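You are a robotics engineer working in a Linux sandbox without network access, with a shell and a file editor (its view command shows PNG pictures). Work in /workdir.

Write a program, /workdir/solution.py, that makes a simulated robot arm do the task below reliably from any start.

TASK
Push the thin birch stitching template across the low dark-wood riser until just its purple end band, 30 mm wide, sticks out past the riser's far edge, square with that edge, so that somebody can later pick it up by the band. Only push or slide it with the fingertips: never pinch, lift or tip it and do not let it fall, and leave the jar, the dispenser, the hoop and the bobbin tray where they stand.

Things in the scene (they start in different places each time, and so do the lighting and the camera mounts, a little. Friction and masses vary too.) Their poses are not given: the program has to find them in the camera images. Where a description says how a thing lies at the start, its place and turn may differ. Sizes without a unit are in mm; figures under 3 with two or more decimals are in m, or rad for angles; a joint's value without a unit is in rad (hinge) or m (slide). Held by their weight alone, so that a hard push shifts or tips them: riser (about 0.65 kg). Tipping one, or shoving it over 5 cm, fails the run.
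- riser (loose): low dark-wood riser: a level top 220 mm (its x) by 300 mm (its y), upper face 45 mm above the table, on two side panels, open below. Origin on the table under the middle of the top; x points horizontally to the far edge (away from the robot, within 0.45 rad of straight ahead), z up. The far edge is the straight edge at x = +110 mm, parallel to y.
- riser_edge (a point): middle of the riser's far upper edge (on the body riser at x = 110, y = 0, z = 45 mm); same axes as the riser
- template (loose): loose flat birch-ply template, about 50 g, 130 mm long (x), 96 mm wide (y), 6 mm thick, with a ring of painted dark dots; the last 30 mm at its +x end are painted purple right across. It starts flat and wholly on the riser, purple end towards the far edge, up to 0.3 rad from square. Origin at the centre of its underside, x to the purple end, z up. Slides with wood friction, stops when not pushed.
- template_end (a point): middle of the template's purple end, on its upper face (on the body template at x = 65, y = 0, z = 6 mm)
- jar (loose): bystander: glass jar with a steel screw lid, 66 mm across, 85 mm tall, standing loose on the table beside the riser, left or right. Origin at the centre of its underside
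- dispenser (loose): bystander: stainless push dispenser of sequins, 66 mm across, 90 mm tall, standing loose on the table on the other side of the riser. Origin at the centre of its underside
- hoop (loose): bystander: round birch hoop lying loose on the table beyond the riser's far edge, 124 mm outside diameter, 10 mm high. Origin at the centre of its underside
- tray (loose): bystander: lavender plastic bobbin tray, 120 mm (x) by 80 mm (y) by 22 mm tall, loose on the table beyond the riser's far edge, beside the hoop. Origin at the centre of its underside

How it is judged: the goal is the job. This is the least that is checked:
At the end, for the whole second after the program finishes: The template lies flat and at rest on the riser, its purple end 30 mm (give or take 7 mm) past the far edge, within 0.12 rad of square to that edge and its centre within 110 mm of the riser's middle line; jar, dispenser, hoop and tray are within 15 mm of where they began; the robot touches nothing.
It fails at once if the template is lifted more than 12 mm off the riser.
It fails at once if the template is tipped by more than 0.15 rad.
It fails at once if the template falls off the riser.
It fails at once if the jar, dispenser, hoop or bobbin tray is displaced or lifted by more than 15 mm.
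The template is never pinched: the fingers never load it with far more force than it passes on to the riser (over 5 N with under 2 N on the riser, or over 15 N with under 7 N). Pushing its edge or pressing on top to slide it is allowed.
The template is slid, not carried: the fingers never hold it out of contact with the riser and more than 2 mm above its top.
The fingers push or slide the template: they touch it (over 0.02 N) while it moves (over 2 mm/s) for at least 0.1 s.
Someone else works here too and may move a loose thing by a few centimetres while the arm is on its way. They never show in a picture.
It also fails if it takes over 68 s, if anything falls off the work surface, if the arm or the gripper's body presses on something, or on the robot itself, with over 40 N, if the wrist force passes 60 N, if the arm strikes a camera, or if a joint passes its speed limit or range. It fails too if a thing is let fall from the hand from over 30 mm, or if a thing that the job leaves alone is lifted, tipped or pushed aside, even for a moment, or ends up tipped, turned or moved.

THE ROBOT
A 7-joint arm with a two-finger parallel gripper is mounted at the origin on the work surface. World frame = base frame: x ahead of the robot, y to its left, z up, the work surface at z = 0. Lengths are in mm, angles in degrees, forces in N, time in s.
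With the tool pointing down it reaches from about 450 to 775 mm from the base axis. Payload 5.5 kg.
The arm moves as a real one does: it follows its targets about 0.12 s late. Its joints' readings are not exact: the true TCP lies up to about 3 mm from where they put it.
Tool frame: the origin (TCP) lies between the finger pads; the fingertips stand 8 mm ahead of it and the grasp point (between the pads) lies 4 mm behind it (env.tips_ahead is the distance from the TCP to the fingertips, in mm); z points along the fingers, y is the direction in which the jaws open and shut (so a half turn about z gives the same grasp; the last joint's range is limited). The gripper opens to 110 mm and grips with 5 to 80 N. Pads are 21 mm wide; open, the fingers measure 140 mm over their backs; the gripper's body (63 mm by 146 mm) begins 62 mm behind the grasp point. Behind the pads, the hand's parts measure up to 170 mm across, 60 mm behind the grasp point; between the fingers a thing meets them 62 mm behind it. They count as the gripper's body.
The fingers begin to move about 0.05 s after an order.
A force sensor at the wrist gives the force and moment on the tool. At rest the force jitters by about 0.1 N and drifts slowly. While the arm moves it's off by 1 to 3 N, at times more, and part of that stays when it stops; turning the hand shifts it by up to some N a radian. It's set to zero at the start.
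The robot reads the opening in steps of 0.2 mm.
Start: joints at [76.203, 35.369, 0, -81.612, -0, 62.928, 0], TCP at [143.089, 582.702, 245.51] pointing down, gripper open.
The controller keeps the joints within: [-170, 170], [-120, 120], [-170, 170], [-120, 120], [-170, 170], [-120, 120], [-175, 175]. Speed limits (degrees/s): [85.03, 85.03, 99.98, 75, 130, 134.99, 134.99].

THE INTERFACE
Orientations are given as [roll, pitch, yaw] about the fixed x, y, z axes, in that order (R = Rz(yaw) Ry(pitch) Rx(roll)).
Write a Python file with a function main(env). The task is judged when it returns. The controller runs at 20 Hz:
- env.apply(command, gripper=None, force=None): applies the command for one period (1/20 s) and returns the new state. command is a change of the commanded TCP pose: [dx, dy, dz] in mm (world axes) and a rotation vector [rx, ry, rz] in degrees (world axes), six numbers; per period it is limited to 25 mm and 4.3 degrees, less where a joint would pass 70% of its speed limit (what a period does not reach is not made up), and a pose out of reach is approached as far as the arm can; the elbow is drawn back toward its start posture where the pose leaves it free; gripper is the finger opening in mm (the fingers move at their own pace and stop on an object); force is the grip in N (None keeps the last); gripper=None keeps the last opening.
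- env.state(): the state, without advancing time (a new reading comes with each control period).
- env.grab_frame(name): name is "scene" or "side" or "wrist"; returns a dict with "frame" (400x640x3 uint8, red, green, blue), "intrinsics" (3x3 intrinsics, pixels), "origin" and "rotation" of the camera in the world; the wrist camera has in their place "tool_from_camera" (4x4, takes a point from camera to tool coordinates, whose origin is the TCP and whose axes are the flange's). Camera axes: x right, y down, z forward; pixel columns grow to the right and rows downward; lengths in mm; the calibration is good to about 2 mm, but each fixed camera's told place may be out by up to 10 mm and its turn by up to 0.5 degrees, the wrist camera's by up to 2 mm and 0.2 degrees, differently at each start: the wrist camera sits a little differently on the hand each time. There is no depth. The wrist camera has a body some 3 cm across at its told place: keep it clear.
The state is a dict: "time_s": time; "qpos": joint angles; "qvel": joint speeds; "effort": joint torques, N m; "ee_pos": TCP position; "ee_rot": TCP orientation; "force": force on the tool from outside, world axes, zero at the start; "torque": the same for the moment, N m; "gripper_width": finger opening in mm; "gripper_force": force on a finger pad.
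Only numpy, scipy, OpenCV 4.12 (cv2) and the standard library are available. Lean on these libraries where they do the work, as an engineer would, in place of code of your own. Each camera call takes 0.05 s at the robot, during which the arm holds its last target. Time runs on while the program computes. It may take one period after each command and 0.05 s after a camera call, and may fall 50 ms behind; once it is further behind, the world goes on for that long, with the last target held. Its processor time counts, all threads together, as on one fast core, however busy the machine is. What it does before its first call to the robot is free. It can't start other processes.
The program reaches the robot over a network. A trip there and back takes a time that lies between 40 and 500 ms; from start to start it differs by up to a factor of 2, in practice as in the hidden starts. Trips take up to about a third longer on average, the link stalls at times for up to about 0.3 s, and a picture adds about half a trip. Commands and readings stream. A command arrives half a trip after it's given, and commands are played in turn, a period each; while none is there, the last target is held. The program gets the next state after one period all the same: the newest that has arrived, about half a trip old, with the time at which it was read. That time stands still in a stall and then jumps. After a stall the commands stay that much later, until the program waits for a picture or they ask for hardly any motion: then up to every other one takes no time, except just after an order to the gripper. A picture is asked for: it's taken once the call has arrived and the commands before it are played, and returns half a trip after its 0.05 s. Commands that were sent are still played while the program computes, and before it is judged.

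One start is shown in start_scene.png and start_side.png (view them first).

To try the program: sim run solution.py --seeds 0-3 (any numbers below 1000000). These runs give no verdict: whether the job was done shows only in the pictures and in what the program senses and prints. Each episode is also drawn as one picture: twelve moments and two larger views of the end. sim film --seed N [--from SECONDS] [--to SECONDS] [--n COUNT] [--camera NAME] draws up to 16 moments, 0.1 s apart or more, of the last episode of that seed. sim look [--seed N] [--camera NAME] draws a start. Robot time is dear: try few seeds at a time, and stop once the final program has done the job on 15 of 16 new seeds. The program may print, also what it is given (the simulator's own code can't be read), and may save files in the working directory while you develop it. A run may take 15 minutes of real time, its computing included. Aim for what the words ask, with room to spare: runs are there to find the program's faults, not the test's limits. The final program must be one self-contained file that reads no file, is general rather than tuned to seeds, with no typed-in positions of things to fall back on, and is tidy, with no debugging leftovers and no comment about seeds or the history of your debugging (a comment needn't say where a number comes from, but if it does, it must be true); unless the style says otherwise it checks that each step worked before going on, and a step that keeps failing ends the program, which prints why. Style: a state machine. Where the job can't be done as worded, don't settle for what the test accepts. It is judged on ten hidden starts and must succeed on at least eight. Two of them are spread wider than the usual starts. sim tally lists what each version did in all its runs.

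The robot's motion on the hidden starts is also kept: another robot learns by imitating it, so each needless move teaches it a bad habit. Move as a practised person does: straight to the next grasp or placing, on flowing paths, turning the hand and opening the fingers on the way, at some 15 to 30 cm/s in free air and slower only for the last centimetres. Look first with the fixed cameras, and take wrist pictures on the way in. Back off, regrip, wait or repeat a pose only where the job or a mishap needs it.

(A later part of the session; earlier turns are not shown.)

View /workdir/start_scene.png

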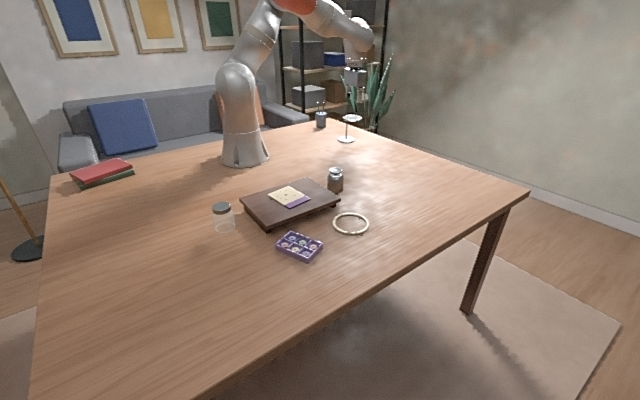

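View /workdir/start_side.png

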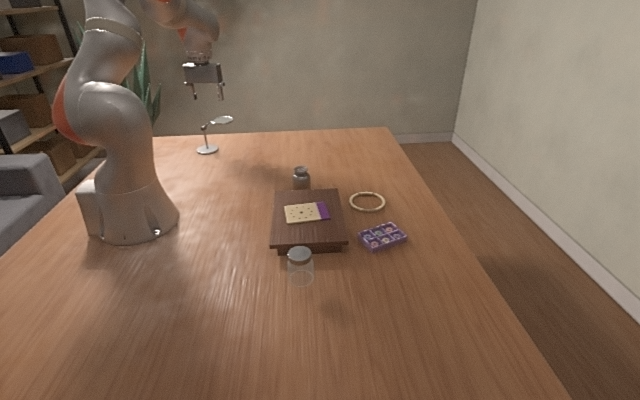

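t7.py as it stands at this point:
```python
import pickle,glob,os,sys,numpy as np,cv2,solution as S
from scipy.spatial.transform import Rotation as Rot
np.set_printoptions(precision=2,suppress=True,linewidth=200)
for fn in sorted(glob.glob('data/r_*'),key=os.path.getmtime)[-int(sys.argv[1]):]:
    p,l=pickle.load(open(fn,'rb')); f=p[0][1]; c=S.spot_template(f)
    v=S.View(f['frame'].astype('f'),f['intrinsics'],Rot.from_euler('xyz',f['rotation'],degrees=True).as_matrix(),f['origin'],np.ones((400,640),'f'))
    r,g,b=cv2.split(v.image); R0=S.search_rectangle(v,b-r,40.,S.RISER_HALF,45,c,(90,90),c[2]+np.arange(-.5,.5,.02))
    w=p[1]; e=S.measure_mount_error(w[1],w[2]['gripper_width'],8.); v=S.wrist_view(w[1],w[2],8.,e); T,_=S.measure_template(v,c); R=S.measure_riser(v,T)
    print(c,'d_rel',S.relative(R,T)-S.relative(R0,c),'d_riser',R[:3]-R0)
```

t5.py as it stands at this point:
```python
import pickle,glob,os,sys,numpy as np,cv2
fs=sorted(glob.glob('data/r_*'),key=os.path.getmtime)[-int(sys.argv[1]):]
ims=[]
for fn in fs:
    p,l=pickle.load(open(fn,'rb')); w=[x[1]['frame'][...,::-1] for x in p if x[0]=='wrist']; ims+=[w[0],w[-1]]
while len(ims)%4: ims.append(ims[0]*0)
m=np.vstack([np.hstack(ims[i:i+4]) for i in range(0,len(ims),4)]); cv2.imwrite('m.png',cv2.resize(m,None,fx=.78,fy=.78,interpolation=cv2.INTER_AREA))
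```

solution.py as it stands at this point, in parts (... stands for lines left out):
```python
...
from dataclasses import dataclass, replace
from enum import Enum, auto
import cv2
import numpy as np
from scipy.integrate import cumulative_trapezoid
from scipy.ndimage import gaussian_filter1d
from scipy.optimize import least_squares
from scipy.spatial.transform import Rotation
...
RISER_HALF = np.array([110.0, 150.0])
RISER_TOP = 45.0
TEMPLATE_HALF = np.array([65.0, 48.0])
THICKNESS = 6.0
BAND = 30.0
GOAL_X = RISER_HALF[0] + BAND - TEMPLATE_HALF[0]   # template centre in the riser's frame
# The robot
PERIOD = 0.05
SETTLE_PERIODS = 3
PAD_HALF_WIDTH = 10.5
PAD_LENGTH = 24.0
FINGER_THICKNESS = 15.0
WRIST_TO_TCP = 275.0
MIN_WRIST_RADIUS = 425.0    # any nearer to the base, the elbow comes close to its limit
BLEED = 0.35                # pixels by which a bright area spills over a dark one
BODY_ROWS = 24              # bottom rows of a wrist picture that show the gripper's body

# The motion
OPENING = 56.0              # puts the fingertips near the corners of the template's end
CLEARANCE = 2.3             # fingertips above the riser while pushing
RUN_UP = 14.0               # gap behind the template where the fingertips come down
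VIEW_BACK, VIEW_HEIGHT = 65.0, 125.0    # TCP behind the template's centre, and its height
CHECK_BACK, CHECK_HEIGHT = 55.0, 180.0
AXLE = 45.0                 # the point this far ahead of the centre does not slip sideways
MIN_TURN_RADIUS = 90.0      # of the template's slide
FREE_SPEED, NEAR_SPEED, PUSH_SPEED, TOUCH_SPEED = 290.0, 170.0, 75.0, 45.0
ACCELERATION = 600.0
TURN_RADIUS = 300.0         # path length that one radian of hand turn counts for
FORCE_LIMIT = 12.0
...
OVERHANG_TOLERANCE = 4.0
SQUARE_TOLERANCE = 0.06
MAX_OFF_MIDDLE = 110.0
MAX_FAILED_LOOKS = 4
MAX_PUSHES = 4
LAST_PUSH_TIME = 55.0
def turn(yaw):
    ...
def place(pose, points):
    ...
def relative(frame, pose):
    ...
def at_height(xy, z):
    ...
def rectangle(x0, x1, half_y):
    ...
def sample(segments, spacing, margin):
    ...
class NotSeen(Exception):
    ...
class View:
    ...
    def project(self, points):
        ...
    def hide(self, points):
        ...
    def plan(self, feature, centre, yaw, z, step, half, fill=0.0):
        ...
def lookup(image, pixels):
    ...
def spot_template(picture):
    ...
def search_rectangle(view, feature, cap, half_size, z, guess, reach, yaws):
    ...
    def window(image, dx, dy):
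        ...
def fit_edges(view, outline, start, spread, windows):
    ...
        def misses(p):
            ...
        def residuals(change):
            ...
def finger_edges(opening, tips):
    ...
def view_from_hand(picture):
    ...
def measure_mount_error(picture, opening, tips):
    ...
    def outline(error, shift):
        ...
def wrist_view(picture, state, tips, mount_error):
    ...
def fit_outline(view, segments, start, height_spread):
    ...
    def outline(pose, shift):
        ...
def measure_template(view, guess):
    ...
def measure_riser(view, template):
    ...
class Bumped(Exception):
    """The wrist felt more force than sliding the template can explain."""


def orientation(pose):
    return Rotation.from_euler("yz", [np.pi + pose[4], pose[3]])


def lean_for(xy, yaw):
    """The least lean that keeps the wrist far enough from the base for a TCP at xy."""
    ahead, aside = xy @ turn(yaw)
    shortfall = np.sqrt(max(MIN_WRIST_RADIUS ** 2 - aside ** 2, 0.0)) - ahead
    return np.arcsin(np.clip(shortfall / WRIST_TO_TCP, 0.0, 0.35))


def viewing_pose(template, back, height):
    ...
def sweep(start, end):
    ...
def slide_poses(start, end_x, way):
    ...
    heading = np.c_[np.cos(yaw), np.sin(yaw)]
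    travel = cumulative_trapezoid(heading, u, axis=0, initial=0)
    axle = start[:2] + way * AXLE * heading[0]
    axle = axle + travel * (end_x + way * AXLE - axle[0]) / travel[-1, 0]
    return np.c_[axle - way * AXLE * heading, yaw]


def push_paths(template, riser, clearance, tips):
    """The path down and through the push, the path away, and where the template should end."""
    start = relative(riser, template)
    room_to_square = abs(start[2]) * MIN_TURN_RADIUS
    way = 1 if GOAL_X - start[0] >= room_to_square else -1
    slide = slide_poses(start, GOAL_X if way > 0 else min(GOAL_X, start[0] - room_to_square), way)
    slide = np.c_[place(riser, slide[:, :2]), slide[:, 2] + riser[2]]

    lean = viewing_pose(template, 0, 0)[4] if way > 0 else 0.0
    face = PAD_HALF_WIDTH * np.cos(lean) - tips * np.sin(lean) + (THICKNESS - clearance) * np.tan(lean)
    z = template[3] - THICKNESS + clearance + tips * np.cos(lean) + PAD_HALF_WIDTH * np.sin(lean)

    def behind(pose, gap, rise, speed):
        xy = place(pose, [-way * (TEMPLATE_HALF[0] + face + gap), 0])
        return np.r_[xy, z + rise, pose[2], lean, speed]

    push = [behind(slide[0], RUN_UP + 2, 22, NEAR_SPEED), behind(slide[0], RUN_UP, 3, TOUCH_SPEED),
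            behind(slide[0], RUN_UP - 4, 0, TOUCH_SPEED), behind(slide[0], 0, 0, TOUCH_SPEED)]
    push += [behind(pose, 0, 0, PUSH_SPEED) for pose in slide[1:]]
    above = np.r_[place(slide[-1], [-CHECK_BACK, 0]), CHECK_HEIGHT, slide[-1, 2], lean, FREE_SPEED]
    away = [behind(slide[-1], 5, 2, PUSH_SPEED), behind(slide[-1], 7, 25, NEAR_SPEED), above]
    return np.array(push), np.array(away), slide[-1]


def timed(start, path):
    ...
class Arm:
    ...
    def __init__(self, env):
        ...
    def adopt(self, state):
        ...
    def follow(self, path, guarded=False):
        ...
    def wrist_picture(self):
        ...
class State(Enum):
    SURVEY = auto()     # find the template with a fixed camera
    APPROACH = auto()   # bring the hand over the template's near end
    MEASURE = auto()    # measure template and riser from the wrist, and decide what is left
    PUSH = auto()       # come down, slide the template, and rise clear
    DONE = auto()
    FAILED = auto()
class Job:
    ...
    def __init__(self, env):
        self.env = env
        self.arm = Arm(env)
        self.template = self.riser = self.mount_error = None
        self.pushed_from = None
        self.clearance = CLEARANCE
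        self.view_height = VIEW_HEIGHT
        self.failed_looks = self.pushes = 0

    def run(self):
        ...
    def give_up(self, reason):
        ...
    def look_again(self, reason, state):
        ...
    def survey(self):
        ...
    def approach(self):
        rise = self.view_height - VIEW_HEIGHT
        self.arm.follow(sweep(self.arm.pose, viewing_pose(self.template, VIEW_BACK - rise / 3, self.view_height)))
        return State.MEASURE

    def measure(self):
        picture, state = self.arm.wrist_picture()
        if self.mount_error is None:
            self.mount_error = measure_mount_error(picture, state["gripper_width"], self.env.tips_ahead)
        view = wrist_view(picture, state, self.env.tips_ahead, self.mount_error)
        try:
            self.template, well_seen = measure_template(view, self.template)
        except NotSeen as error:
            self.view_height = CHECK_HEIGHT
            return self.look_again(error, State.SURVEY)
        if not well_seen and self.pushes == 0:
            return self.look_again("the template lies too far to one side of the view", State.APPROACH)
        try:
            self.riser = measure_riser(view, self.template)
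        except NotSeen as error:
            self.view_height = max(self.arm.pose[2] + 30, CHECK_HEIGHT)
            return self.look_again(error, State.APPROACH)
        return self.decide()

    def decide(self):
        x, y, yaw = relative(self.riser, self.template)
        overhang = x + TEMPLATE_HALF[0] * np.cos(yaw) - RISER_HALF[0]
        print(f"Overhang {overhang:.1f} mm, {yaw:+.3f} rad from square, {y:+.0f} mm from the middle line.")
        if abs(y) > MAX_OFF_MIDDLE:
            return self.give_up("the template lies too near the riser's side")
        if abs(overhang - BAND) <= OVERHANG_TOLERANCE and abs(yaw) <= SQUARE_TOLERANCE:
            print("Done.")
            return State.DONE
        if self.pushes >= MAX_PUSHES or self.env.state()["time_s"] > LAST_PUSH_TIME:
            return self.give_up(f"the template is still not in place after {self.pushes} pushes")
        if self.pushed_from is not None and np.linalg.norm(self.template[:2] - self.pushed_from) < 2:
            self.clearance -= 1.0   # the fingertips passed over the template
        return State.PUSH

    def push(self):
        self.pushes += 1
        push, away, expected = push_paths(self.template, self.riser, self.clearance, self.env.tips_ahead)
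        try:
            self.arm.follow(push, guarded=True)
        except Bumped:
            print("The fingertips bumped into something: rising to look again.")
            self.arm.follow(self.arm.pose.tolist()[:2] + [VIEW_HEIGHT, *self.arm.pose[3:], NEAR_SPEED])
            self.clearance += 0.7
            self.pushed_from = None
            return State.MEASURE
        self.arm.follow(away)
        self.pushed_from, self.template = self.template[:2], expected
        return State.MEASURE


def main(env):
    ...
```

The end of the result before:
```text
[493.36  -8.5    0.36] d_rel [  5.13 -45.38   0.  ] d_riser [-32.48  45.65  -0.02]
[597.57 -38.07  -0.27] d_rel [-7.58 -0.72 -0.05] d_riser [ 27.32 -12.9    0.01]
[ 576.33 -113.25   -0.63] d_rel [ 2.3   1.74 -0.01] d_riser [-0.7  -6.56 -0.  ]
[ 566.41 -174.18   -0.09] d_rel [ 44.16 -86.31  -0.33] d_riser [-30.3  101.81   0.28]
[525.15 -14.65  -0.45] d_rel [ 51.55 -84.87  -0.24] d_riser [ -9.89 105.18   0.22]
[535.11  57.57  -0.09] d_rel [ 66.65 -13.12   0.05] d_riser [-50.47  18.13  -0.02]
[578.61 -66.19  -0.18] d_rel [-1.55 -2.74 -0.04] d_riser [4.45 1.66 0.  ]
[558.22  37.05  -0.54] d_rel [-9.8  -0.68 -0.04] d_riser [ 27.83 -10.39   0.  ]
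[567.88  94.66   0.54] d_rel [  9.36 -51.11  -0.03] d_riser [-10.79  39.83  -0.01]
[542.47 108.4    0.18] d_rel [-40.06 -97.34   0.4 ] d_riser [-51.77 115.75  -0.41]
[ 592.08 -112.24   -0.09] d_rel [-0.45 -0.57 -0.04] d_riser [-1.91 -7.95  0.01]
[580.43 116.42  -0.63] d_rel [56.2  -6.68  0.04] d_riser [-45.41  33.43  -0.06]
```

```bash
cd /workdir; cat > t7.py <<'E'
import pickle,glob,os,sys,numpy as np,cv2,solution as S
np.set_printoptions(precision=2,suppress=True,linewidth=200)
for fn in sorted(glob.glob('data/r_*'),key=os.path.getmtime)[-int(sys.argv[1]):]:
    p,l=pickle.load(open(fn,'rb')); c=S.spot_template(p[0][1]); c2=S.spot_template(p[-1][1])
    W=[x for x in p if x[0]=='wrist']; e=S.measure_mount_error(W[0][1],W[0][2]['gripper_width'],8.)
    T,_=S.measure_template(S.wrist_view(W[0][1],W[0][2],8.,e),c); T2,_=S.measure_template(S.wrist_view(W[-1][1],W[-1][2],8.,e),c2)
    print(c,'moved',(T[:3]-c)-(T2[:3]-c2))
E
python3 t7.py 8
```

```text
[525.15 -14.65  -0.45] moved [-0.98 -3.22 -0.01]
[535.11  57.57  -0.09] moved [2.9  1.92 0.01]
[578.61 -66.19  -0.18] moved [-1.43  0.42 -0.02]
[558.22  37.05  -0.54] moved [ 0.56 -1.19 -0.02]
[567.88  94.66   0.54] moved [-0.52  0.06 -0.02]
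[542.47 108.4    0.18] moved [-4.65 -0.77  0.01]
[ 592.08 -112.24   -0.09] moved [-3.    1.62  0.02]
[580.43 116.42  -0.63] moved [ 1.   -1.63 -0.05]
```

```bash
cd /workdir; python3 - <<'E'
s=open('solution.py').read()
def rep(a,b):
    global s
    assert s.count(a)==1,a
    s=s.replace(a,b)
rep('''        if not well_seen and self.pushes == 0:
            return self.look_again("the template lies too far to one side of the view", State.APPROACH)
''','''        if self.riser_top is None:
            if not well_seen:
                return self.look_again("too little of the template is in view", State.APPROACH)
            self.riser_top = self.template[3] - THICKNESS
''')
rep("self.template = self.riser = self.mount_error = None\n        self.pushed_from = None","self.template = self.riser = None       # latest poses in the world\n        self.mount_error = self.riser_top = None    # measured once, on the way in\n        self.pushed_from = None")
rep("self.clearance -= 1.0   # the fingertips passed over the template","self.clearance = max(self.clearance - 1.0, MIN_CLEARANCE)   # the tips passed over it")
rep("CLEARANCE = 2.3             # fingertips above the riser while pushing","CLEARANCE, MIN_CLEARANCE = 2.3, 1.0     # fingertips above the riser while pushing\nPUSH_FACE = 12.0            # from the TCP to the template's end while it is pushed")
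rep("def push_paths(template, riser, clearance, tips):","def push_paths(template, riser, tips_height, tips):")
rep('''    face = PAD_HALF_WIDTH * np.cos(lean) - tips * np.sin(lean) + (THICKNESS - clearance) * np.tan(lean)
    z = template[3] - THICKNESS + clearance + tips''','''    face = PUSH_FACE * np.cos(lean) - (tips - THICKNESS / 2) * np.sin(lean)
    z = tips_height + tips''')
rep("push_paths(self.template, self.riser, self.clearance, self.env.tips_ahead)","push_paths(self.template, self.riser,\n                                          self.riser_top + self.clearance, self.env.tips_ahead)")
rep("self.arm.follow(self.arm.pose.tolist()[:2] + [VIEW_HEIGHT, *self.arm.pose[3:], NEAR_SPEED])","self.arm.follow(np.r_[self.arm.pose[:2], VIEW_HEIGHT, self.arm.pose[3:], NEAR_SPEED])")
rep('''        rise = self.view_height - VIEW_HEIGHT
        self.arm.follow(sweep(self.arm.pose, viewing_pose(self.template, VIEW_BACK - rise / 3, self.view_height)))''','''        self.arm.follow(sweep(self.arm.pose, viewing_pose(self.template, self.view_height)))''')
a=s.index('def lean_for'); b=s.index('def sweep')
s=s[:a]+'''def lean_for(template):
    """The least lean that keeps the wrist far enough from the base where the push begins."""
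    begin = place(template, [-TEMPLATE_HALF[0] - PUSH_FACE - RUN_UP, 0])
    ahead, aside = begin @ turn(template[2])
    shortfall = np.sqrt(max(MIN_WRIST_RADIUS ** 2 - aside ** 2, 0.0)) - ahead
    return np.arcsin(np.clip(shortfall / WRIST_TO_TCP, 0.0, 0.35))


def viewing_pose(template, height):
    return np.r_[place(template, [-VIEW_BACK, 0]), height, template[2], lean_for(template)]


'''+s[b:]
rep("lean = viewing_pose(template, 0, 0)[4] if","lean = lean_for(template) if")
rep("place(slide[-1], [-CHECK_BACK, 0])","place(slide[-1], [-VIEW_BACK, 0])")
rep('''VIEW_BACK, VIEW_HEIGHT = 65.0, 125.0    # TCP behind the template's centre, and its height
CHECK_BACK, CHECK_HEIGHT = 55.0, 180.0''','''VIEW_BACK = 62.0            # TCP behind the template's centre for a wrist picture
VIEW_HEIGHT, CHECK_HEIGHT = 125.0, 180.0    # its height on the way in and on the way out''')
open('solution.py','w').write(s)
E
cat > fault.py <<'E'
_spot=spot_template; _pp=push_paths; F={}
def spot_template(p):
    global MIN_WRIST_RADIUS
    c=_spot(p)
    if not F:
        F['k']=min([(abs(c[0]-x)+abs(c[1]-y),k) for k,(x,y) in enumerate([(493,-8),(576,-113),(566,-174),(578,-66),(568,95),(525,-15)])])[1]; F['n']=0; print('fault',F['k'])
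        c=c+[(50,0,0),(-45,30,.2),(0,55,0),(0,-50,-.2),(-30,-30,0),(0,0,0)][F['k']]
        if F['k']==5: MIN_WRIST_RADIUS=490
    return c
def push_paths(t,r,h,tips):
    F['n']+=1; r=r.copy(); k=F['k']
    if F['n']==1:
        if k==0: r[:2]=place(r,[14,0])
        if k==1: r[:2]=place(r,[-12,0])
        if k==2: r[2]+=.2
        if k==3: h+=5
        if k==4: r[:2]=place(r,[-35,0]); r[2]+=.28
    return _pp(t,r,h,tips)
E
cat solution.py rec.py fault.py > probe.py; sim run probe.py --seeds 1,2,3,5,6,9 | grep -v drawn; python3 t5.py 6
```

View /workdir/m.png

```text
seed 1: ran (17.2 s, 0.33 s of it while the program computed)
  peaks (forces smoothed over 0.04 s; joint_speed as a share of its limit): {'wrist_N': 2.53, 'joint_speed': 0.58}
  printed:
    fault 0
      coarse [543.36  -8.5    0.36]
      t 5.0 T [483.86  -1.75   0.34  53.41] R [495.32   8.79   0.39  46.47] mount [-1.05 -1.15  0.19] lean 0.0
    Overhang -59.7 mm, -0.051 rad from square, -5 mm from the middle line.
      t 10.3 T [581.49  34.19   0.4   53.73] R [495.22   9.44   0.4   46.53] mount [-1.05 -1.15  0.19] lean 0.1
    Overhang 44.1 mm, -0.001 rad from square, -11 mm from the middle line.
      t 15.1 T [570.59  29.44   0.4   53.78] R [494.81   9.23   0.4   46.58] mount [-1.05 -1.15  0.19] lean 0.0
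    Overhang 32.7 mm, +0.002 rad from square, -11 mm from the middle line.
    Done.
      end 15.1
seed 2: ran (16.47 s, 0.24 s of it while the program computed)
  peaks (forces smoothed over 0.04 s; joint_speed as a share of its limit): {'wrist_N': 1.83, 'joint_speed': 0.29}
  printed:
    fault 1
      coarse [531.33 -83.25  -0.43]
      t 5.2 T [ 578.57 -119.35   -0.64   53.1 ] R [ 576.89 -137.     -0.37   47.1 ] mount [-1.34  0.48  0.58] lean 0.0
    Overhang -52.2 mm, -0.268 rad from square, +17 mm from the middle line.
      t 10.6 T [ 634.51 -161.76   -0.38   53.3 ] R [ 577.2  -135.53   -0.38   45.83] mount [-1.34  0.48  0.58] lean 0.0
    Overhang 17.9 mm, +0.002 rad from square, -3 mm from the middle line.
      t 14.5 T [ 645.43 -166.03   -0.38   53.38] R [ 577.27 -135.49   -0.38   45.96] mount [-1.34  0.48  0.58] lean 0.0
    Overhang 29.6 mm, -0.001 rad from square, -3 mm from the middle line.
    Done.
      end 14.5
seed 3: ran (25.27 s, 0.48 s of it while the program computed)
  peaks (forces smoothed over 0.04 s; joint_speed as a share of its limit): {'wrist_N': 2.39, 'joint_speed': 0.7}
  printed:
    fault 2
      coarse [ 566.41 -119.18   -0.09]
    Looking again: too little of the template is in view.
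      coarse [ 561.77 -171.73   -0.14   53.64]
      t 7.3 T [ 561.91 -172.59   -0.14   53.06] R [ 585.01 -167.24    0.07   47.06] mount [0.15 0.23 1.34] lean 0.0
    Overhang -69.8 mm, -0.206 rad from square, -4 mm from the middle line.
      t 13.4 T [ 666.1  -179.96    0.27   53.3 ] R [ 584.57 -165.57    0.07   46.1 ] mount [0.15 0.23 1.34] lean 0.0
    Overhang 34.0 mm, +0.202 rad from square, -20 mm from the middle line.
      t 19.0 T [ 650.41 -189.53    0.07   53.38] R [ 584.57 -165.69    0.07   46.02] mount [0.15 0.23 1.34] lean -0.0
    Overhang 19.1 mm, +0.002 rad from square, -28 mm from the middle line.
      t 23.1 T [ 661.   -188.64    0.07   53.34] R [ 584.65 -165.66    0.07   46.16] mount [0.15 0.23 1.34] lean 0.0
    Overhang 29.6 mm, +0.001 rad from square, -28 mm from the middle line.
    Done.
      end 23.1
seed 5: ran (12.82 s, 0.28 s of it while the program computed)
  peaks (forces smoothed over 0.04 s; joint_speed as a share of its limit): {'wrist_N': 1.73, 'joint_speed': 0.3}
  printed:
    fault 5
      coarse [525.15 -14.65  -0.45]
      t 5.3 T [528.81 -14.09  -0.47  52.79] R [554.48 -11.97  -0.2   46.79] mount [ 1.36  0.62 -0.29] lean 0.19
    Overhang -72.2 mm, -0.274 rad from square, -7 mm from the middle line.
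      t 10.8 T [622.14 -57.15  -0.2   53.36] R [554.96 -10.22  -0.2   45.88] mount [ 1.36  0.62 -0.29] lean 0.17
    Overhang 30.2 mm, -0.001 rad from square, -33 mm from the middle line.
    Done.
      end 10.8
seed 6: ran (17.71 s, 0.24 s of it while the program computed)
  peaks (forces smoothed over 0.04 s; joint_speed as a share of its limit): {'wrist_N': 2.62, 'joint_speed': 0.32}
  printed:
    fault 3
      coarse [ 578.61 -116.19   -0.38]
      t 5.6 T [581.56 -67.19  -0.22  52.6 ] R [571.72 -75.38  -0.12  45.79] mount [0.33 0.81 2.46] lean 0.0
    Overhang -36.5 mm, -0.103 rad from square, +9 mm from the middle line.
      t 10.4 T [581.37 -66.43  -0.22  52.3 ] R [570.32 -74.57  -0.12  45.56] mount [0.33 0.81 2.46] lean 0.0
    Overhang -35.3 mm, -0.103 rad from square, +9 mm from the middle line.
      t 15.6 T [644.25 -81.16  -0.12  52.97] R [570.58 -74.54  -0.12  45.83] mount [0.33 0.81 2.46] lean 0.0
    Overhang 28.9 mm, -0.000 rad from square, +2 mm from the middle line.
    Done.
      end 15.6
seed 9: ran (15.45 s, 0.3 s of it while the program computed)
  peaks (forces smoothed over 0.04 s; joint_speed as a share of its limit): {'wrist_N': 2.21, 'joint_speed': 0.32}
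  printed:
    fault 4
      coarse [537.88  64.66   0.54]
      t 4.4 T [580.07  87.47   0.49  53.8 ] R [587.82  59.68   0.25  46.47] mount [-0.28  1.13  0.82] lean 0.0
    Overhang -47.7 mm, +0.247 rad from square, +29 mm from the middle line.
      t 8.3 T [610.86 103.76   0.53  53.78] R [587.54  59.74   0.24  47.21] mount [-0.28  1.13  0.82] lean 0.0
    Overhang -14.5 mm, +0.285 rad from square, +37 mm from the middle line.
      t 13.6 T [647.92 131.11   0.24  53.87] R [587.15  60.14   0.24  45.9 ] mount [-0.28  1.13  0.82] lean 0.0
    Overhang 31.0 mm, -0.001 rad from square, +54 mm from the middle line.
    Done.
      end 13.6
6 run
```

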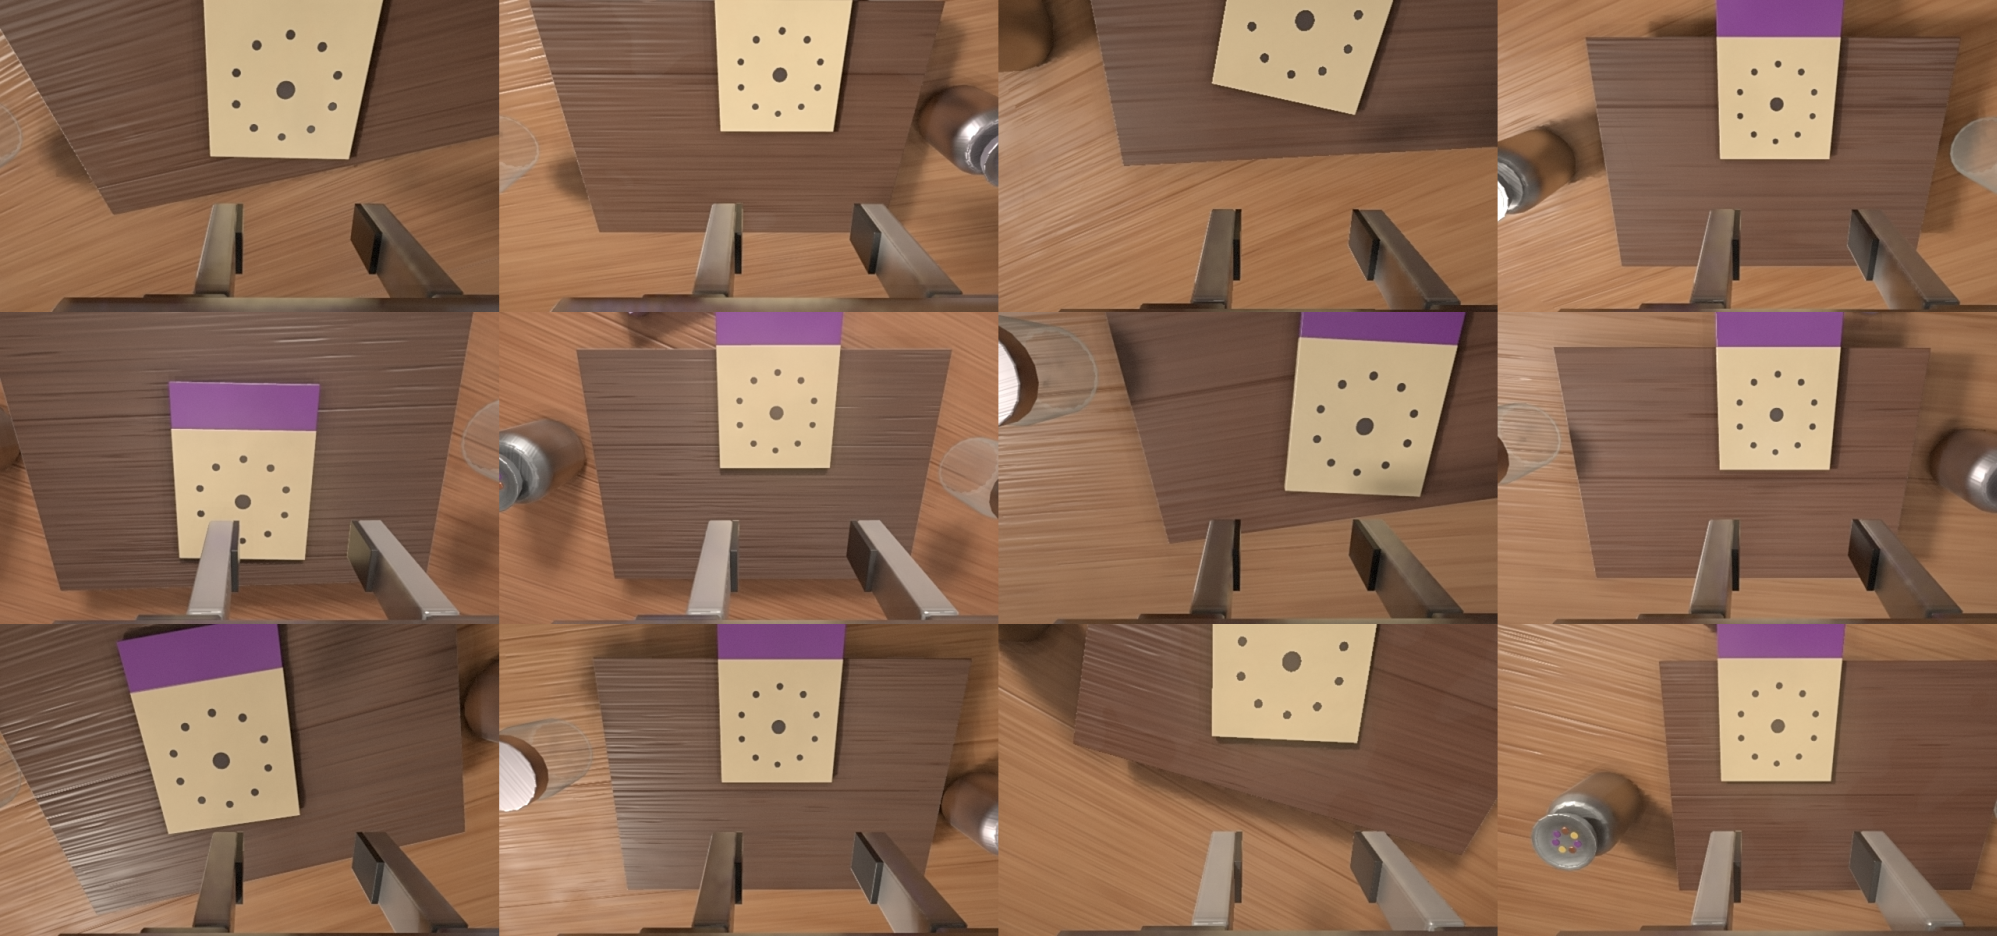

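```bash
cd /workdir; python3 - <<'E'
s=open('solution.py').read()
def rep(a,b):
    global s
    assert s.count(a)==1,a
    s=s.replace(a,b)
rep("PUSH_FACE = 12.0            # from the TCP to the template's end while it is pushed","OVERRUN = 1.5               # a push ends this much farther out than the pictures predict")
rep("CLEARANCE, MIN_CLEARANCE = 2.3, 1.0","CLEARANCE, MIN_CLEARANCE = 2.1, 1.0")
rep("MIN_WRIST_RADIUS = 425.0    # any nearer to the base, the elbow comes close to its limit","WRIST_RADII = 425.0, 735.0  # distances from the base axis at which the elbow moves freely")
a=s.index('def lean_for'); b=s.index('def viewing_pose')
s=s[:a]+'''def lean_for(template, way=1):
    """The least lean that keeps the wrist within easy reach where a push out (+1) or back begins."""
    begin = place(template, [-way * (TEMPLATE_HALF[0] + PAD_HALF_WIDTH + RUN_UP), 0])
    ahead, aside = begin @ turn(template[2])
    nearest, farthest = np.sqrt(np.maximum(np.square(WRIST_RADII) - aside ** 2, 0.0))
    shift = max(nearest - ahead, 0.0) if way > 0 else min(farthest - ahead, 0.0)
    return np.arcsin(np.clip(shift / WRIST_TO_TCP, -0.35, 0.35))


'''+s[b:]
a=s.index('    lean = lean_for(template) if'); b=s.index('    def behind')
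s=s[:a]+'''    lean = lean_for(template, way)
    cos, sin = np.cos(lean), abs(np.sin(lean))
    face = PAD_HALF_WIDTH * cos - (tips - THICKNESS / 2) * sin + way * OVERRUN
    z = tips_height + tips * cos + PAD_HALF_WIDTH * sin

'''+s[b:]
rep("CHECK_HEIGHT, slide[-1, 2], lean, FREE_SPEED]","CHECK_HEIGHT, slide[-1, 2], 0.0, FREE_SPEED]")
rep("# The motion\n","# The motion\n")
open('solution.py','w').write(s)
E
sed -i 's/global MIN_WRIST_RADIUS/global WRIST_RADII/; s/MIN_WRIST_RADIUS=490/WRIST_RADII=(490,735)/' fault.py
cat solution.py rec.py fault.py > probe.py; sim run probe.py --seeds 1,3 | grep -v drawn; python3 -m pyflakes solution.py; cat solution.py
```

```text
seed 1: ran (17.12 s, 0.23 s of it while the program computed)
  peaks (forces smoothed over 0.04 s; joint_speed as a share of its limit): {'wrist_N': 2.52, 'joint_speed': 0.57}
  printed:
    fault 0
      coarse [543.36  -8.5    0.36]
      t 4.9 T [483.86  -1.75   0.34  53.41] R [495.32   8.79   0.39  46.47] mount [-1.05 -1.15  0.19] lean 0.0
    Overhang -59.7 mm, -0.051 rad from square, -5 mm from the middle line.
      t 10.2 T [581.42  34.11   0.4   53.87] R [494.81   9.28   0.4   46.57] mount [-1.05 -1.15  0.19] lean 0.0
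    Overhang 44.5 mm, -0.001 rad from square, -11 mm from the middle line.
      t 15.0 T [567.45  28.14   0.4   53.75] R [494.87   9.21   0.4   46.77] mount [-1.05 -1.15  0.19] lean 0.0
    Overhang 29.2 mm, +0.001 rad from square, -11 mm from the middle line.
    Done.
      end 15.0
seed 3: ran (25.27 s, 0.26 s of it while the program computed)
  peaks (forces smoothed over 0.04 s; joint_speed as a share of its limit): {'wrist_N': 2.16, 'joint_speed': 0.5}
  printed:
    fault 2
      coarse [ 566.41 -119.18   -0.09]
    Looking again: too little of the template is in view.
      coarse [ 561.77 -171.73   -0.14   53.64]
      t 7.2 T [ 561.91 -172.58   -0.14   53.06] R [ 585.01 -167.22    0.07   47.06] mount [0.15 0.23 1.34] lean 0.0
    Overhang -69.8 mm, -0.206 rad from square, -4 mm from the middle line.
      t 13.2 T [ 666.1  -179.99    0.27   53.3 ] R [ 584.55 -165.54    0.07   46.06] mount [0.15 0.23 1.34] lean 0.0
    Overhang 34.1 mm, +0.202 rad from square, -20 mm from the middle line.
      t 19.0 T [ 647.64 -191.48    0.07   53.4 ] R [ 584.59 -165.69    0.07   45.86] mount [0.15 0.23 1.34] lean 0.0
    Overhang 16.2 mm, +0.002 rad from square, -30 mm from the middle line.
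      t 23.1 T [ 661.08 -190.31    0.07   53.33] R [ 584.7  -165.59    0.07   46.09] mount [0.15 0.23 1.34] lean 0.0
    Overhang 29.5 mm, +0.001 rad from square, -30 mm from the middle line.
    Done.
      end 23.1
2 run
"""Slide the stitching template over the riser until its purple band overhangs the far edge.

A fixed camera finds the template roughly. One wrist picture on the way in measures the
template, the riser and the fingertips against one another. Two parted fingertips then
push the template's end along a curve that squares it, and a wrist picture on the way
out checks the result. Lengths are in mm, angles in rad, times in s.
"""
from dataclasses import dataclass, replace
from enum import Enum, auto

import cv2
import numpy as np
from scipy.integrate import cumulative_trapezoid
from scipy.ndimage import gaussian_filter1d
from scipy.optimize import least_squares
from scipy.spatial.transform import Rotation

# The things
RISER_HALF = np.array([110.0, 150.0])
RISER_TOP = 45.0
TEMPLATE_HALF = np.array([65.0, 48.0])
THICKNESS = 6.0
BAND = 30.0
GOAL_X = RISER_HALF[0] + BAND - TEMPLATE_HALF[0]   # template centre in the riser's frame

# The robot
PERIOD = 0.05
SETTLE_PERIODS = 3
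PAD_HALF_WIDTH = 10.5
PAD_LENGTH = 24.0
FINGER_THICKNESS = 15.0
WRIST_TO_TCP = 275.0
WRIST_RADII = 425.0, 735.0  # distances from the base axis at which the elbow moves freely
BLEED = 0.35                # pixels by which a bright area spills over a dark one
BODY_ROWS = 24              # bottom rows of a wrist picture that show the gripper's body

# The motion
OPENING = 56.0              # puts the fingertips near the corners of the template's end
CLEARANCE, MIN_CLEARANCE = 2.1, 1.0     # fingertips above the riser while pushing
OVERRUN = 1.5               # a push ends this much farther out than the pictures predict
RUN_UP = 14.0               # gap behind the template where the fingertips come down
VIEW_BACK = 62.0            # TCP behind the template's centre for a wrist picture
VIEW_HEIGHT, CHECK_HEIGHT = 125.0, 180.0    # its height on the way in and on the way out
AXLE = 45.0                 # the point this far ahead of the centre does not slip sideways
MIN_TURN_RADIUS = 90.0      # of the template's slide
FREE_SPEED, NEAR_SPEED, PUSH_SPEED, TOUCH_SPEED = 290.0, 170.0, 75.0, 45.0
ACCELERATION = 600.0
TURN_RADIUS = 300.0         # path length that one radian of hand turn counts for
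FORCE_LIMIT = 12.0

# Acceptance
OVERHANG_TOLERANCE = 4.0
SQUARE_TOLERANCE = 0.06
MAX_OFF_MIDDLE = 110.0
MAX_FAILED_LOOKS = 4
MAX_PUSHES = 4
LAST_PUSH_TIME = 55.0


# ---------------------------------------------------------------- geometry

def turn(yaw):
    c, s = np.cos(yaw), np.sin(yaw)
    return np.array([[c, -s], [s, c]])


def place(pose, points):
    """World xy of points given in the frame of a planar pose (x, y, yaw, ...)."""
    return np.asarray(points, float) @ turn(pose[2]).T + pose[:2]


def relative(frame, pose):
    """A planar pose expressed in the frame of another."""
    return np.r_[(pose[:2] - frame[:2]) @ turn(frame[2]), pose[2] - frame[2]]


def at_height(xy, z):
    return np.concatenate([xy, np.full(xy.shape[:-1] + (1,), z)], axis=-1)


def rectangle(x0, x1, half_y):
    """Sides of a rectangle, counter-clockwise: near, right, far, left."""
    corners = np.array([[x0, half_y], [x0, -half_y], [x1, -half_y], [x1, half_y]])
    return np.stack([corners, np.roll(corners, -1, axis=0)], axis=1)


def sample(segments, spacing, margin):
    """Points along segments, with each one's unit direction and segment number."""
    points, directions, numbers = [], [], []
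    for number, (a, b) in enumerate(np.asarray(segments, float)):
        length = np.linalg.norm(b - a)
        along = np.linspace(margin, length - margin, max(2, int(length / spacing)))
        points.append(a + np.outer(along, (b - a) / length))
        directions.append(np.tile((b - a) / length, (len(along), 1)))
        numbers.append(np.full(len(along), number))
    return np.concatenate(points), np.concatenate(directions), np.concatenate(numbers)


# ---------------------------------------------------------------- vision

class NotSeen(Exception):
    """A picture does not show a thing well enough to act on it."""


@dataclass
class View:
    """A picture and the pose of its camera; `clear` marks the pixels the hand leaves free."""
    image: np.ndarray
    intrinsics: np.ndarray
    rotation: np.ndarray
    origin: np.ndarray
    clear: np.ndarray = None

    def project(self, points):
        pixels = (points - self.origin) @ self.rotation @ self.intrinsics.T
        return pixels[..., :2] / pixels[..., 2:]

    def hide(self, points):
        """Mark what lies behind the convex hull of these points as not clear."""
        cv2.fillConvexPoly(self.clear, cv2.convexHull(np.rint(self.project(points)).astype(np.int32)), 0)

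    def plan(self, feature, centre, yaw, z, step, half, fill=0.0):
        """The level plane at z seen from above, 2 * half + 1 cells square, columns along yaw."""
        axes = turn(yaw) * step
        plane = np.zeros((3, 3))
        plane[:2, :2] = axes
        plane[:, 2] = np.r_[centre - axes @ [half, half], z] - self.origin
        return cv2.warpPerspective(feature, self.intrinsics @ self.rotation.T @ plane,
                                   (2 * half + 1,) * 2, borderValue=fill,
                                   flags=cv2.INTER_LINEAR | cv2.WARP_INVERSE_MAP)


def lookup(image, pixels):
    """Interpolated values of a picture at a two-dimensional array of pixels."""
    return cv2.remap(image, pixels.astype(np.float32), None, cv2.INTER_LINEAR)


def spot_template(picture):
    """Rough template pose from a fixed camera, by matching its pattern of colours."""
    view = View(picture["frame"].astype(np.float32), np.asarray(picture["intrinsics"]),
                Rotation.from_euler("xyz", picture["rotation"], degrees=True).as_matrix(),
                np.asarray(picture["origin"]))
    green, yellow = view.image[..., 1].copy(), view.image[..., 1] - view.image[..., 2]
    step, half, workspace = 4.0, 110, np.array([550.0, 0.0])
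    cells = np.round(TEMPLATE_HALF / step).astype(int) + 3
    x, y = np.meshgrid(*(np.arange(-n, n + 1) * step for n in cells))
    inside = (abs(x) < TEMPLATE_HALF[0]) & (abs(y) < TEMPLATE_HALF[1])
    band = (inside & (x > TEMPLATE_HALF[0] - BAND)).astype(np.float32)
    birch = inside.astype(np.float32) - band
    best, pose = 0.6, None
    for yaw in np.arange(-1.08, 1.1, 0.09):
        score = sum(cv2.matchTemplate(
            view.plan(feature, workspace, yaw, RISER_TOP + THICKNESS, step, half),
            pattern, cv2.TM_CCOEFF_NORMED) / 2
            for feature, pattern in ((green, birch), (yellow, birch - 2 * band)))
        _, peak, _, cell = cv2.minMaxLoc(score)
        if peak > best:
            best, pose = peak, np.r_[workspace + turn(yaw) @ (cell + cells - half) * step, yaw]
    if pose is None:
        raise NotSeen("no template in the fixed camera's picture")
    return pose


def search_rectangle(view, feature, cap, half_size, z, guess, reach, yaws):
    """Pose of the rectangle near guess whose visible outline best encloses high values."""
    step = 2.5
    nx, ny = np.round(np.asarray(half_size) / step).astype(int)
    rx, ry = np.round(np.asarray(reach) / step).astype(int)
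    half = max(nx + rx, ny + ry) + 2
    masked = np.where(view.clear > 0, cv2.GaussianBlur(feature, (0, 0), 1.5), np.float32(np.nan))

    def window(image, dx, dy):
        return image[half + dy - ry:half + dy + ry + 1, half + dx - rx:half + dx + rx + 1]

    best, pose = -np.inf, None
    for yaw in yaws:
        plan = view.plan(masked, guess[:2], yaw, z, step, half, np.nan)
        gx, gy = (np.clip(np.nan_to_num(cv2.Sobel(plan, -1, *order, scale=0.25)), -cap, cap)
                  for order in ((1, 0), (0, 1)))
        ends = cv2.boxFilter(gx, -1, (1, 2 * ny + 1), normalize=False)
        sides = cv2.boxFilter(gy, -1, (2 * nx + 1, 1), normalize=False)
        score = window(ends, -nx, 0) - window(ends, nx, 0) + window(sides, 0, -ny) - window(sides, 0, ny)
        _, peak, _, cell = cv2.minMaxLoc(score)
        if peak > best:
            best, pose = peak, np.r_[guess[:2] + turn(yaw) @ (np.array(cell) - (rx, ry)) * step, yaw]
    return pose


def fit_edges(view, outline, start, spread, windows):
    """Fit a model's edges to a picture's; return the parameters and which points agree.

    outline(parameters, shift) gives the edge points in pixels, shifted along their edges.
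    Each round takes the steepest step within a window (pixels) across each point.
    """
    parameters, step, pad = start, 0.5, 4
    for window in windows:
        points = outline(parameters, 0.0)
        along = outline(parameters, 1.0) - points
        along /= np.linalg.norm(along, axis=1, keepdims=True)
        across = np.c_[along[:, 1], -along[:, 0]]
        offsets = np.arange(-window / step - pad, window / step + pad + 1) * step
        line = points[:, None] + offsets[:, None] * across[:, None]
        profile = sum(lookup(view.image, line + k * along[:, None]) for k in (-2, 0, 2)) / 3
        slope = gaussian_filter1d(profile.sum(axis=2), 1.3, axis=1, order=1)[:, pad:-pad] / step
        where = abs(slope).argmax(axis=1)[:, None]
        peak = np.take_along_axis(slope, where, axis=1)
        weight = np.maximum(slope * np.sign(peak) - 0.6 * abs(peak), 0) + 1e-9
        weight *= abs(np.arange(slope.shape[1]) - where) <= 3
        offset = weight @ offsets[pad:-pad] / weight.sum(axis=1) + BLEED * np.tanh(peak[:, 0] / 100)
        found = points + offset[:, None] * across
        used = (abs(peak[:, 0]) > 9) & (lookup(view.clear, line).min(axis=1) > 0.99)

        def misses(p):
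            return np.sum((outline(p, 0.0) - found) * across, axis=1)

        def residuals(change):
            return np.r_[misses(parameters + change * spread)[used],
                         0.5 * ((parameters - start) / spread + change)]

        parameters = parameters + spread * least_squares(
            residuals, np.zeros(len(start)), loss="soft_l1", f_scale=window / 8, ftol=1e-3).x
    return parameters, used & (abs(misses(parameters)) < 1.0)


def finger_edges(opening, tips):
    """Edges of the fingers that the wrist camera sees in outline, in the tool frame."""
    w, inner, outer = PAD_HALF_WIDTH, opening / 2, opening / 2 + FINGER_THICKNESS
    heel = tips - PAD_LENGTH
    return [[(-w, inner, tips), (-w, outer, tips)],
            [(-w, -inner, tips), (-w, -outer, tips)],
            [(-w, inner, tips), (-w, inner, heel)],
            [(-w, inner, heel), (w, inner, heel)],
            [(-w, -inner, tips), (w, -inner, tips)],
            [(w, -inner, tips), (w, -inner, heel)]]


def view_from_hand(picture):
    """A wrist picture with its camera's told pose in the tool frame."""
    mount = np.asarray(picture["tool_from_camera"])
    image = picture["frame"].astype(np.float32)
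    return View(image, np.asarray(picture["intrinsics"]), mount[:3, :3], mount[:3, 3],
                np.ones(image.shape[:2], np.float32))


def measure_mount_error(picture, opening, tips):
    """How far the wrist camera sits from its told place, from where it sees the finger pads."""
    view = view_from_hand(picture)
    points, directions, _ = sample(finger_edges(opening, tips), 1.5, 2.0)

    def outline(error, shift):
        return view.project(points + shift * directions - error[..., None, :])

    along = outline(np.zeros(3), 1.0) - outline(np.zeros(3), 0.0)
    across = along[:, ::-1] * [1, -1] / np.linalg.norm(along, axis=1, keepdims=True)
    grid = np.stack(np.meshgrid(*[np.arange(-2.8, 2.9, 0.4)] * 2, [-2, -1, 0, 1, 2]), -1).reshape(-1, 3)
    pixels = outline(grid, 0.0)
    grey = cv2.GaussianBlur(view.image.sum(axis=2), (0, 0), 0.7)
    contrast = abs(lookup(grey, pixels + across) - lookup(grey, pixels - across))
    error, agree = fit_edges(view, outline, grid[np.sqrt(contrast).sum(axis=1).argmax()],
                             np.full(3, 2.0), (2.0, 1.5))
    return error if agree.mean() > 0.6 and np.linalg.norm(error) < 4.5 else None


def wrist_view(picture, state, tips, mount_error):
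    """A wrist picture placed in the world, with the hand masked out."""
    view = view_from_hand(picture)
    if mount_error is not None:
        view.origin = view.origin + mount_error
    inner = state["gripper_width"] / 2
    view.clear[-BODY_ROWS:] = 0
    for side in (-1, 1):
        view.hide([(x, side * y, z) for x in (-PAD_HALF_WIDTH - 1.5, PAD_HALF_WIDTH + 1.5)
                   for y in (inner - 1.5, inner + FINGER_THICKNESS + 1.5) for z in (tips + 1, tips - 70)])
    tool = Rotation.from_euler("xyz", state["ee_rot"], degrees=True).as_matrix()
    view.rotation, view.origin = tool @ view.rotation, tool @ view.origin + state["ee_pos"]
    return view


def fit_outline(view, segments, start, height_spread):
    """Refine (x, y, yaw, z) of a flat outline; also return the length confirmed on each segment."""
    spacing = 3.0
    points, directions, numbers = sample(segments, spacing, 4.0)

    def outline(pose, shift):
        return view.project(at_height(place(pose, points + shift * directions), pose[3]))

    pose, agree = fit_edges(view, outline, start, np.array([20.0, 20.0, 0.2, height_spread]),
                            (9.0, 4.0, 2.0))
    return pose, np.bincount(numbers, agree) * spacing


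def measure_template(view, guess):
    """(x, y, yaw, z) of the template's upper face, and whether enough shows to trust z."""
    top = RISER_TOP + THICKNESS
    birch = search_rectangle(view, view.image[..., 1].copy(), 60.0, TEMPLATE_HALF - [BAND / 2, 0],
                             top, guess, (110, 110), guess[2] + np.arange(-0.6, 0.61, 0.06))
    sides = rectangle(-TEMPLATE_HALF[0], TEMPLATE_HALF[0] - BAND, TEMPLATE_HALF[1])
    pose, seen = fit_outline(view, sides, np.r_[place(birch, [BAND / 2, 0]), birch[2], top], 5.0)
    if max(seen[0], seen[2]) < 35 or max(seen[1], seen[3]) < 15 or abs(pose[3] - top) > 8:
        raise NotSeen("the wrist camera does not see the template")
    # A side wall that faces the camera would blur the width from which the height is taken.
    camera_aside = abs(relative(pose, np.r_[view.origin[:2], 0])[1])
    return pose, min(seen[1], seen[3]) >= 35 and camera_aside < TEMPLATE_HALF[1] + 5


def measure_riser(view, template):
    """(x, y, yaw, z) of the riser's top, which is duller than the orange table around it."""
    red, green, blue = cv2.split(view.image)
    dull = blue - red + 300 * blue / ((red + green) / 2 + 5)    # the ratio holds in shadow too
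    view = replace(view, clear=view.clear.copy())
    corners = rectangle(-TEMPLATE_HALF[0] - 1, TEMPLATE_HALF[0] + 4, TEMPLATE_HALF[1] + 3)[:, 0]
    view.hide(at_height(place(template, corners), template[3]))
    top = template[3] - THICKNESS
    rough = search_rectangle(view, dull, 40.0, RISER_HALF, top, template, (105, 115),
                             template[2] + np.arange(-0.6, 0.61, 0.03))
    pose, seen = fit_outline(view, rectangle(-RISER_HALF[0], *RISER_HALF), np.r_[rough, top], 0.02)
    if seen[0] + seen[2] < 90 or seen[1] + seen[3] < 30:
        raise NotSeen("the wrist camera does not see the riser's edges")
    return pose


# ---------------------------------------------------------------- motion
# A hand pose is (x, y, z, yaw, lean): fingers down, the wrist camera ahead along yaw,
# and the hand leaning that way over its fingertips. A path's rows add a speed.

class Bumped(Exception):
    """The wrist felt more force than sliding the template can explain."""


def orientation(pose):
    return Rotation.from_euler("yz", [np.pi + pose[4], pose[3]])


def lean_for(template, way=1):
    """The least lean that keeps the wrist within easy reach where a push out (+1) or back begins."""
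    begin = place(template, [-way * (TEMPLATE_HALF[0] + PAD_HALF_WIDTH + RUN_UP), 0])
    ahead, aside = begin @ turn(template[2])
    nearest, farthest = np.sqrt(np.maximum(np.square(WRIST_RADII) - aside ** 2, 0.0))
    shift = max(nearest - ahead, 0.0) if way > 0 else min(farthest - ahead, 0.0)
    return np.arcsin(np.clip(shift / WRIST_TO_TCP, -0.35, 0.35))


def viewing_pose(template, height):
    return np.r_[place(template, [-VIEW_BACK, 0]), height, template[2], lean_for(template)]


def sweep(start, end):
    """An arc about the base that stays high, over whatever stands on the way, until late."""
    u = np.linspace(0, 1, 60)[1:, None]
    path = start + u * (end - start)
    radius = np.hypot(*start[:2]) * (1 - u) + np.hypot(*end[:2]) * u
    path[:, :2] *= radius / np.linalg.norm(path[:, :2], axis=1, keepdims=True)
    path[:, 2] = start[2] + (end[2] - start[2]) * (1 - np.cos(np.pi * u[:, 0] ** 2.5)) / 2
    return np.c_[path, np.full(len(path), FREE_SPEED)]


def slide_poses(start, end_x, way):
    """Template poses in the riser's frame that end square at end_x; way is +1 out, -1 back.

    The template is steered like a cart with an axle ahead of its centre, which keeps the
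    line of the pushing force between the two fingertips.
    """
    u = np.linspace(0, 1, 40)
    yaw = start[2] * np.clip(1 - u / 0.85, 0, 1)
    heading = np.c_[np.cos(yaw), np.sin(yaw)]
    travel = cumulative_trapezoid(heading, u, axis=0, initial=0)
    axle = start[:2] + way * AXLE * heading[0]
    axle = axle + travel * (end_x + way * AXLE - axle[0]) / travel[-1, 0]
    return np.c_[axle - way * AXLE * heading, yaw]


def push_paths(template, riser, tips_height, tips):
    """The path down and through the push, the path away, and where the template should end."""
    start = relative(riser, template)
    room_to_square = abs(start[2]) * MIN_TURN_RADIUS
    way = 1 if GOAL_X - start[0] >= room_to_square else -1
    slide = slide_poses(start, GOAL_X if way > 0 else min(GOAL_X, start[0] - room_to_square), way)
    slide = np.c_[place(riser, slide[:, :2]), slide[:, 2] + riser[2]]

    lean = lean_for(template, way)
    cos, sin = np.cos(lean), abs(np.sin(lean))
    face = PAD_HALF_WIDTH * cos - (tips - THICKNESS / 2) * sin + way * OVERRUN
    z = tips_height + tips * cos + PAD_HALF_WIDTH * sin

    def behind(pose, gap, rise, speed):
        xy = place(pose, [-way * (TEMPLATE_HALF[0] + face + gap), 0])
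        return np.r_[xy, z + rise, pose[2], lean, speed]

    push = [behind(slide[0], RUN_UP + 2, 22, NEAR_SPEED), behind(slide[0], RUN_UP, 3, TOUCH_SPEED),
            behind(slide[0], RUN_UP - 4, 0, TOUCH_SPEED), behind(slide[0], 0, 0, TOUCH_SPEED)]
    push += [behind(pose, 0, 0, PUSH_SPEED) for pose in slide[1:]]
    above = np.r_[place(slide[-1], [-VIEW_BACK, 0]), CHECK_HEIGHT, slide[-1, 2], 0.0, FREE_SPEED]
    away = [behind(slide[-1], 5, 2, PUSH_SPEED), behind(slide[-1], 7, 25, NEAR_SPEED), above]
    return np.array(push), np.array(away), slide[-1]


def timed(start, path):
    """One hand pose per period along a path, from rest to rest, with its corners rounded."""
    poses = np.vstack([start, path[:, :5]])
    lengths = np.linalg.norm(np.diff(poses, axis=0) * [1, 1, 1, TURN_RADIUS, TURN_RADIUS], axis=1)
    knots = np.r_[0, np.cumsum(lengths + 1e-3)]
    s = np.linspace(0, knots[-1], int(knots[-1]) + 3)
    squared = path[np.searchsorted(knots, s).clip(1, len(path)) - 1, 5] ** 2
    squared[[0, -1]] = 0
    gain = 2 * ACCELERATION * s
    squared = np.minimum(np.minimum.accumulate(squared - gain) + gain,
                         np.minimum.accumulate((squared + gain)[::-1])[::-1] - gain)
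    speed = np.sqrt(squared.clip(0))
    times = np.r_[0, np.cumsum(2 * np.diff(s) / (speed[1:] + speed[:-1]))]
    s = np.interp(np.arange(-PERIOD, times[-1] + 3 * PERIOD, PERIOD), times, s)
    poses = np.column_stack([np.interp(s, knots, column) for column in poses.T])
    return gaussian_filter1d(poses, 1.0, axis=0, mode="nearest", radius=2)


class Arm:
    """Streams paths to the robot and keeps track of the commanded pose."""

    def __init__(self, env):
        self.env = env
        self.adopt(env.state())

    def adopt(self, state):
        self.rotation = Rotation.from_euler("xyz", state["ee_rot"], degrees=True)
        ahead = self.rotation.apply([-1, 0, 0])
        self.pose = np.r_[state["ee_pos"], np.arctan2(ahead[1], ahead[0]), -np.arcsin(ahead[2])]

    def follow(self, path, guarded=False):
        at_rest = np.array(self.env.state()["force"])
        for pose in timed(self.pose, np.atleast_2d(path)):
            rotation = orientation(pose)
            command = np.r_[pose[:3] - self.pose[:3], (rotation * self.rotation.inv()).as_rotvec(degrees=True)]
            state = self.env.apply(command, gripper=OPENING)
            self.pose, self.rotation = pose, rotation
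            if guarded and np.linalg.norm(state["force"] - at_rest) > FORCE_LIMIT:
                raise Bumped

    def wrist_picture(self):
        """A picture taken once the lagging arm has caught up, with the state that goes with it."""
        for _ in range(SETTLE_PERIODS):
            self.env.apply(np.zeros(6))
        picture = self.env.grab_frame("wrist")
        state = self.env.state()
        for _ in range(20):     # after a stall the newest reading may still be from the move
            if np.abs(state["qvel"]).max() < 0.5:
                break
            state = self.env.apply(np.zeros(6))
        if np.linalg.norm(state["ee_pos"] - self.pose[:3]) > 1.0:
            self.adopt(state)   # the controller cut part of the move short
        return picture, state


# ---------------------------------------------------------------- the job

class State(Enum):
    SURVEY = auto()     # find the template with a fixed camera
    APPROACH = auto()   # bring the hand over the template's near end
    MEASURE = auto()    # measure template and riser from the wrist, and decide what is left
    PUSH = auto()       # come down, slide the template, and rise clear
    DONE = auto()
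    FAILED = auto()


class Job:
    """The state machine: each method does one step and returns the next state."""

    def __init__(self, env):
        self.env = env
        self.arm = Arm(env)
        self.template = self.riser = None       # latest poses in the world
        self.mount_error = self.riser_top = None    # measured once, on the way in
        self.pushed_from = None
        self.clearance = CLEARANCE
        self.view_height = VIEW_HEIGHT
        self.failed_looks = self.pushes = 0

    def run(self):
        steps = {State.SURVEY: self.survey, State.APPROACH: self.approach,
                 State.MEASURE: self.measure, State.PUSH: self.push}
        state = State.SURVEY
        while state in steps:
            state = steps[state]()

    def give_up(self, reason):
        print(f"Stopped: {reason}.")
        return State.FAILED

    def look_again(self, reason, state):
        self.failed_looks += 1
        if self.failed_looks > MAX_FAILED_LOOKS:
            return self.give_up(reason)
        print(f"Looking again: {reason}.")
        return state

    def survey(self):
        camera = ("scene", "side")[self.failed_looks % 2]
        try:
            self.template = spot_template(self.env.grab_frame(camera))
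        except NotSeen as error:
            return self.look_again(error, State.SURVEY)
        return State.APPROACH

    def approach(self):
        self.arm.follow(sweep(self.arm.pose, viewing_pose(self.template, self.view_height)))
        return State.MEASURE

    def measure(self):
        picture, state = self.arm.wrist_picture()
        if self.mount_error is None:
            self.mount_error = measure_mount_error(picture, state["gripper_width"], self.env.tips_ahead)
        view = wrist_view(picture, state, self.env.tips_ahead, self.mount_error)
        try:
            self.template, well_seen = measure_template(view, self.template)
        except NotSeen as error:
            self.view_height = CHECK_HEIGHT
            return self.look_again(error, State.SURVEY)
        if self.riser_top is None:
            if not well_seen:
                return self.look_again("too little of the template is in view", State.APPROACH)
            self.riser_top = self.template[3] - THICKNESS
        try:
            self.riser = measure_riser(view, self.template)
        except NotSeen as error:
            self.view_height = max(self.arm.pose[2] + 30, CHECK_HEIGHT)
            return self.look_again(error, State.APPROACH)
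        return self.decide()

    def decide(self):
        x, y, yaw = relative(self.riser, self.template)
        overhang = x + TEMPLATE_HALF[0] * np.cos(yaw) - RISER_HALF[0]
        print(f"Overhang {overhang:.1f} mm, {yaw:+.3f} rad from square, {y:+.0f} mm from the middle line.")
        if abs(y) > MAX_OFF_MIDDLE:
            return self.give_up("the template lies too near the riser's side")
        if abs(overhang - BAND) <= OVERHANG_TOLERANCE and abs(yaw) <= SQUARE_TOLERANCE:
            print("Done.")
            return State.DONE
        if self.pushes >= MAX_PUSHES or self.env.state()["time_s"] > LAST_PUSH_TIME:
            return self.give_up(f"the template is still not in place after {self.pushes} pushes")
        if self.pushed_from is not None and np.linalg.norm(self.template[:2] - self.pushed_from) < 2:
            self.clearance = max(self.clearance - 1.0, MIN_CLEARANCE)   # the tips passed over it
        return State.PUSH

    def push(self):
        self.pushes += 1
        push, away, expected = push_paths(self.template, self.riser,
                                          self.riser_top + self.clearance, self.env.tips_ahead)
        try:
            self.arm.follow(push, guarded=True)
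        except Bumped:
            print("The fingertips bumped into something: rising to look again.")
            self.arm.follow(np.r_[self.arm.pose[:2], VIEW_HEIGHT, self.arm.pose[3:], NEAR_SPEED])
            self.clearance += 0.7
            self.pushed_from = None
            return State.MEASURE
        self.arm.follow(away)
        self.pushed_from, self.template = self.template[:2], expected
        return State.MEASURE


def main(env):
    cv2.setNumThreads(1)
    Job(env).run()
```

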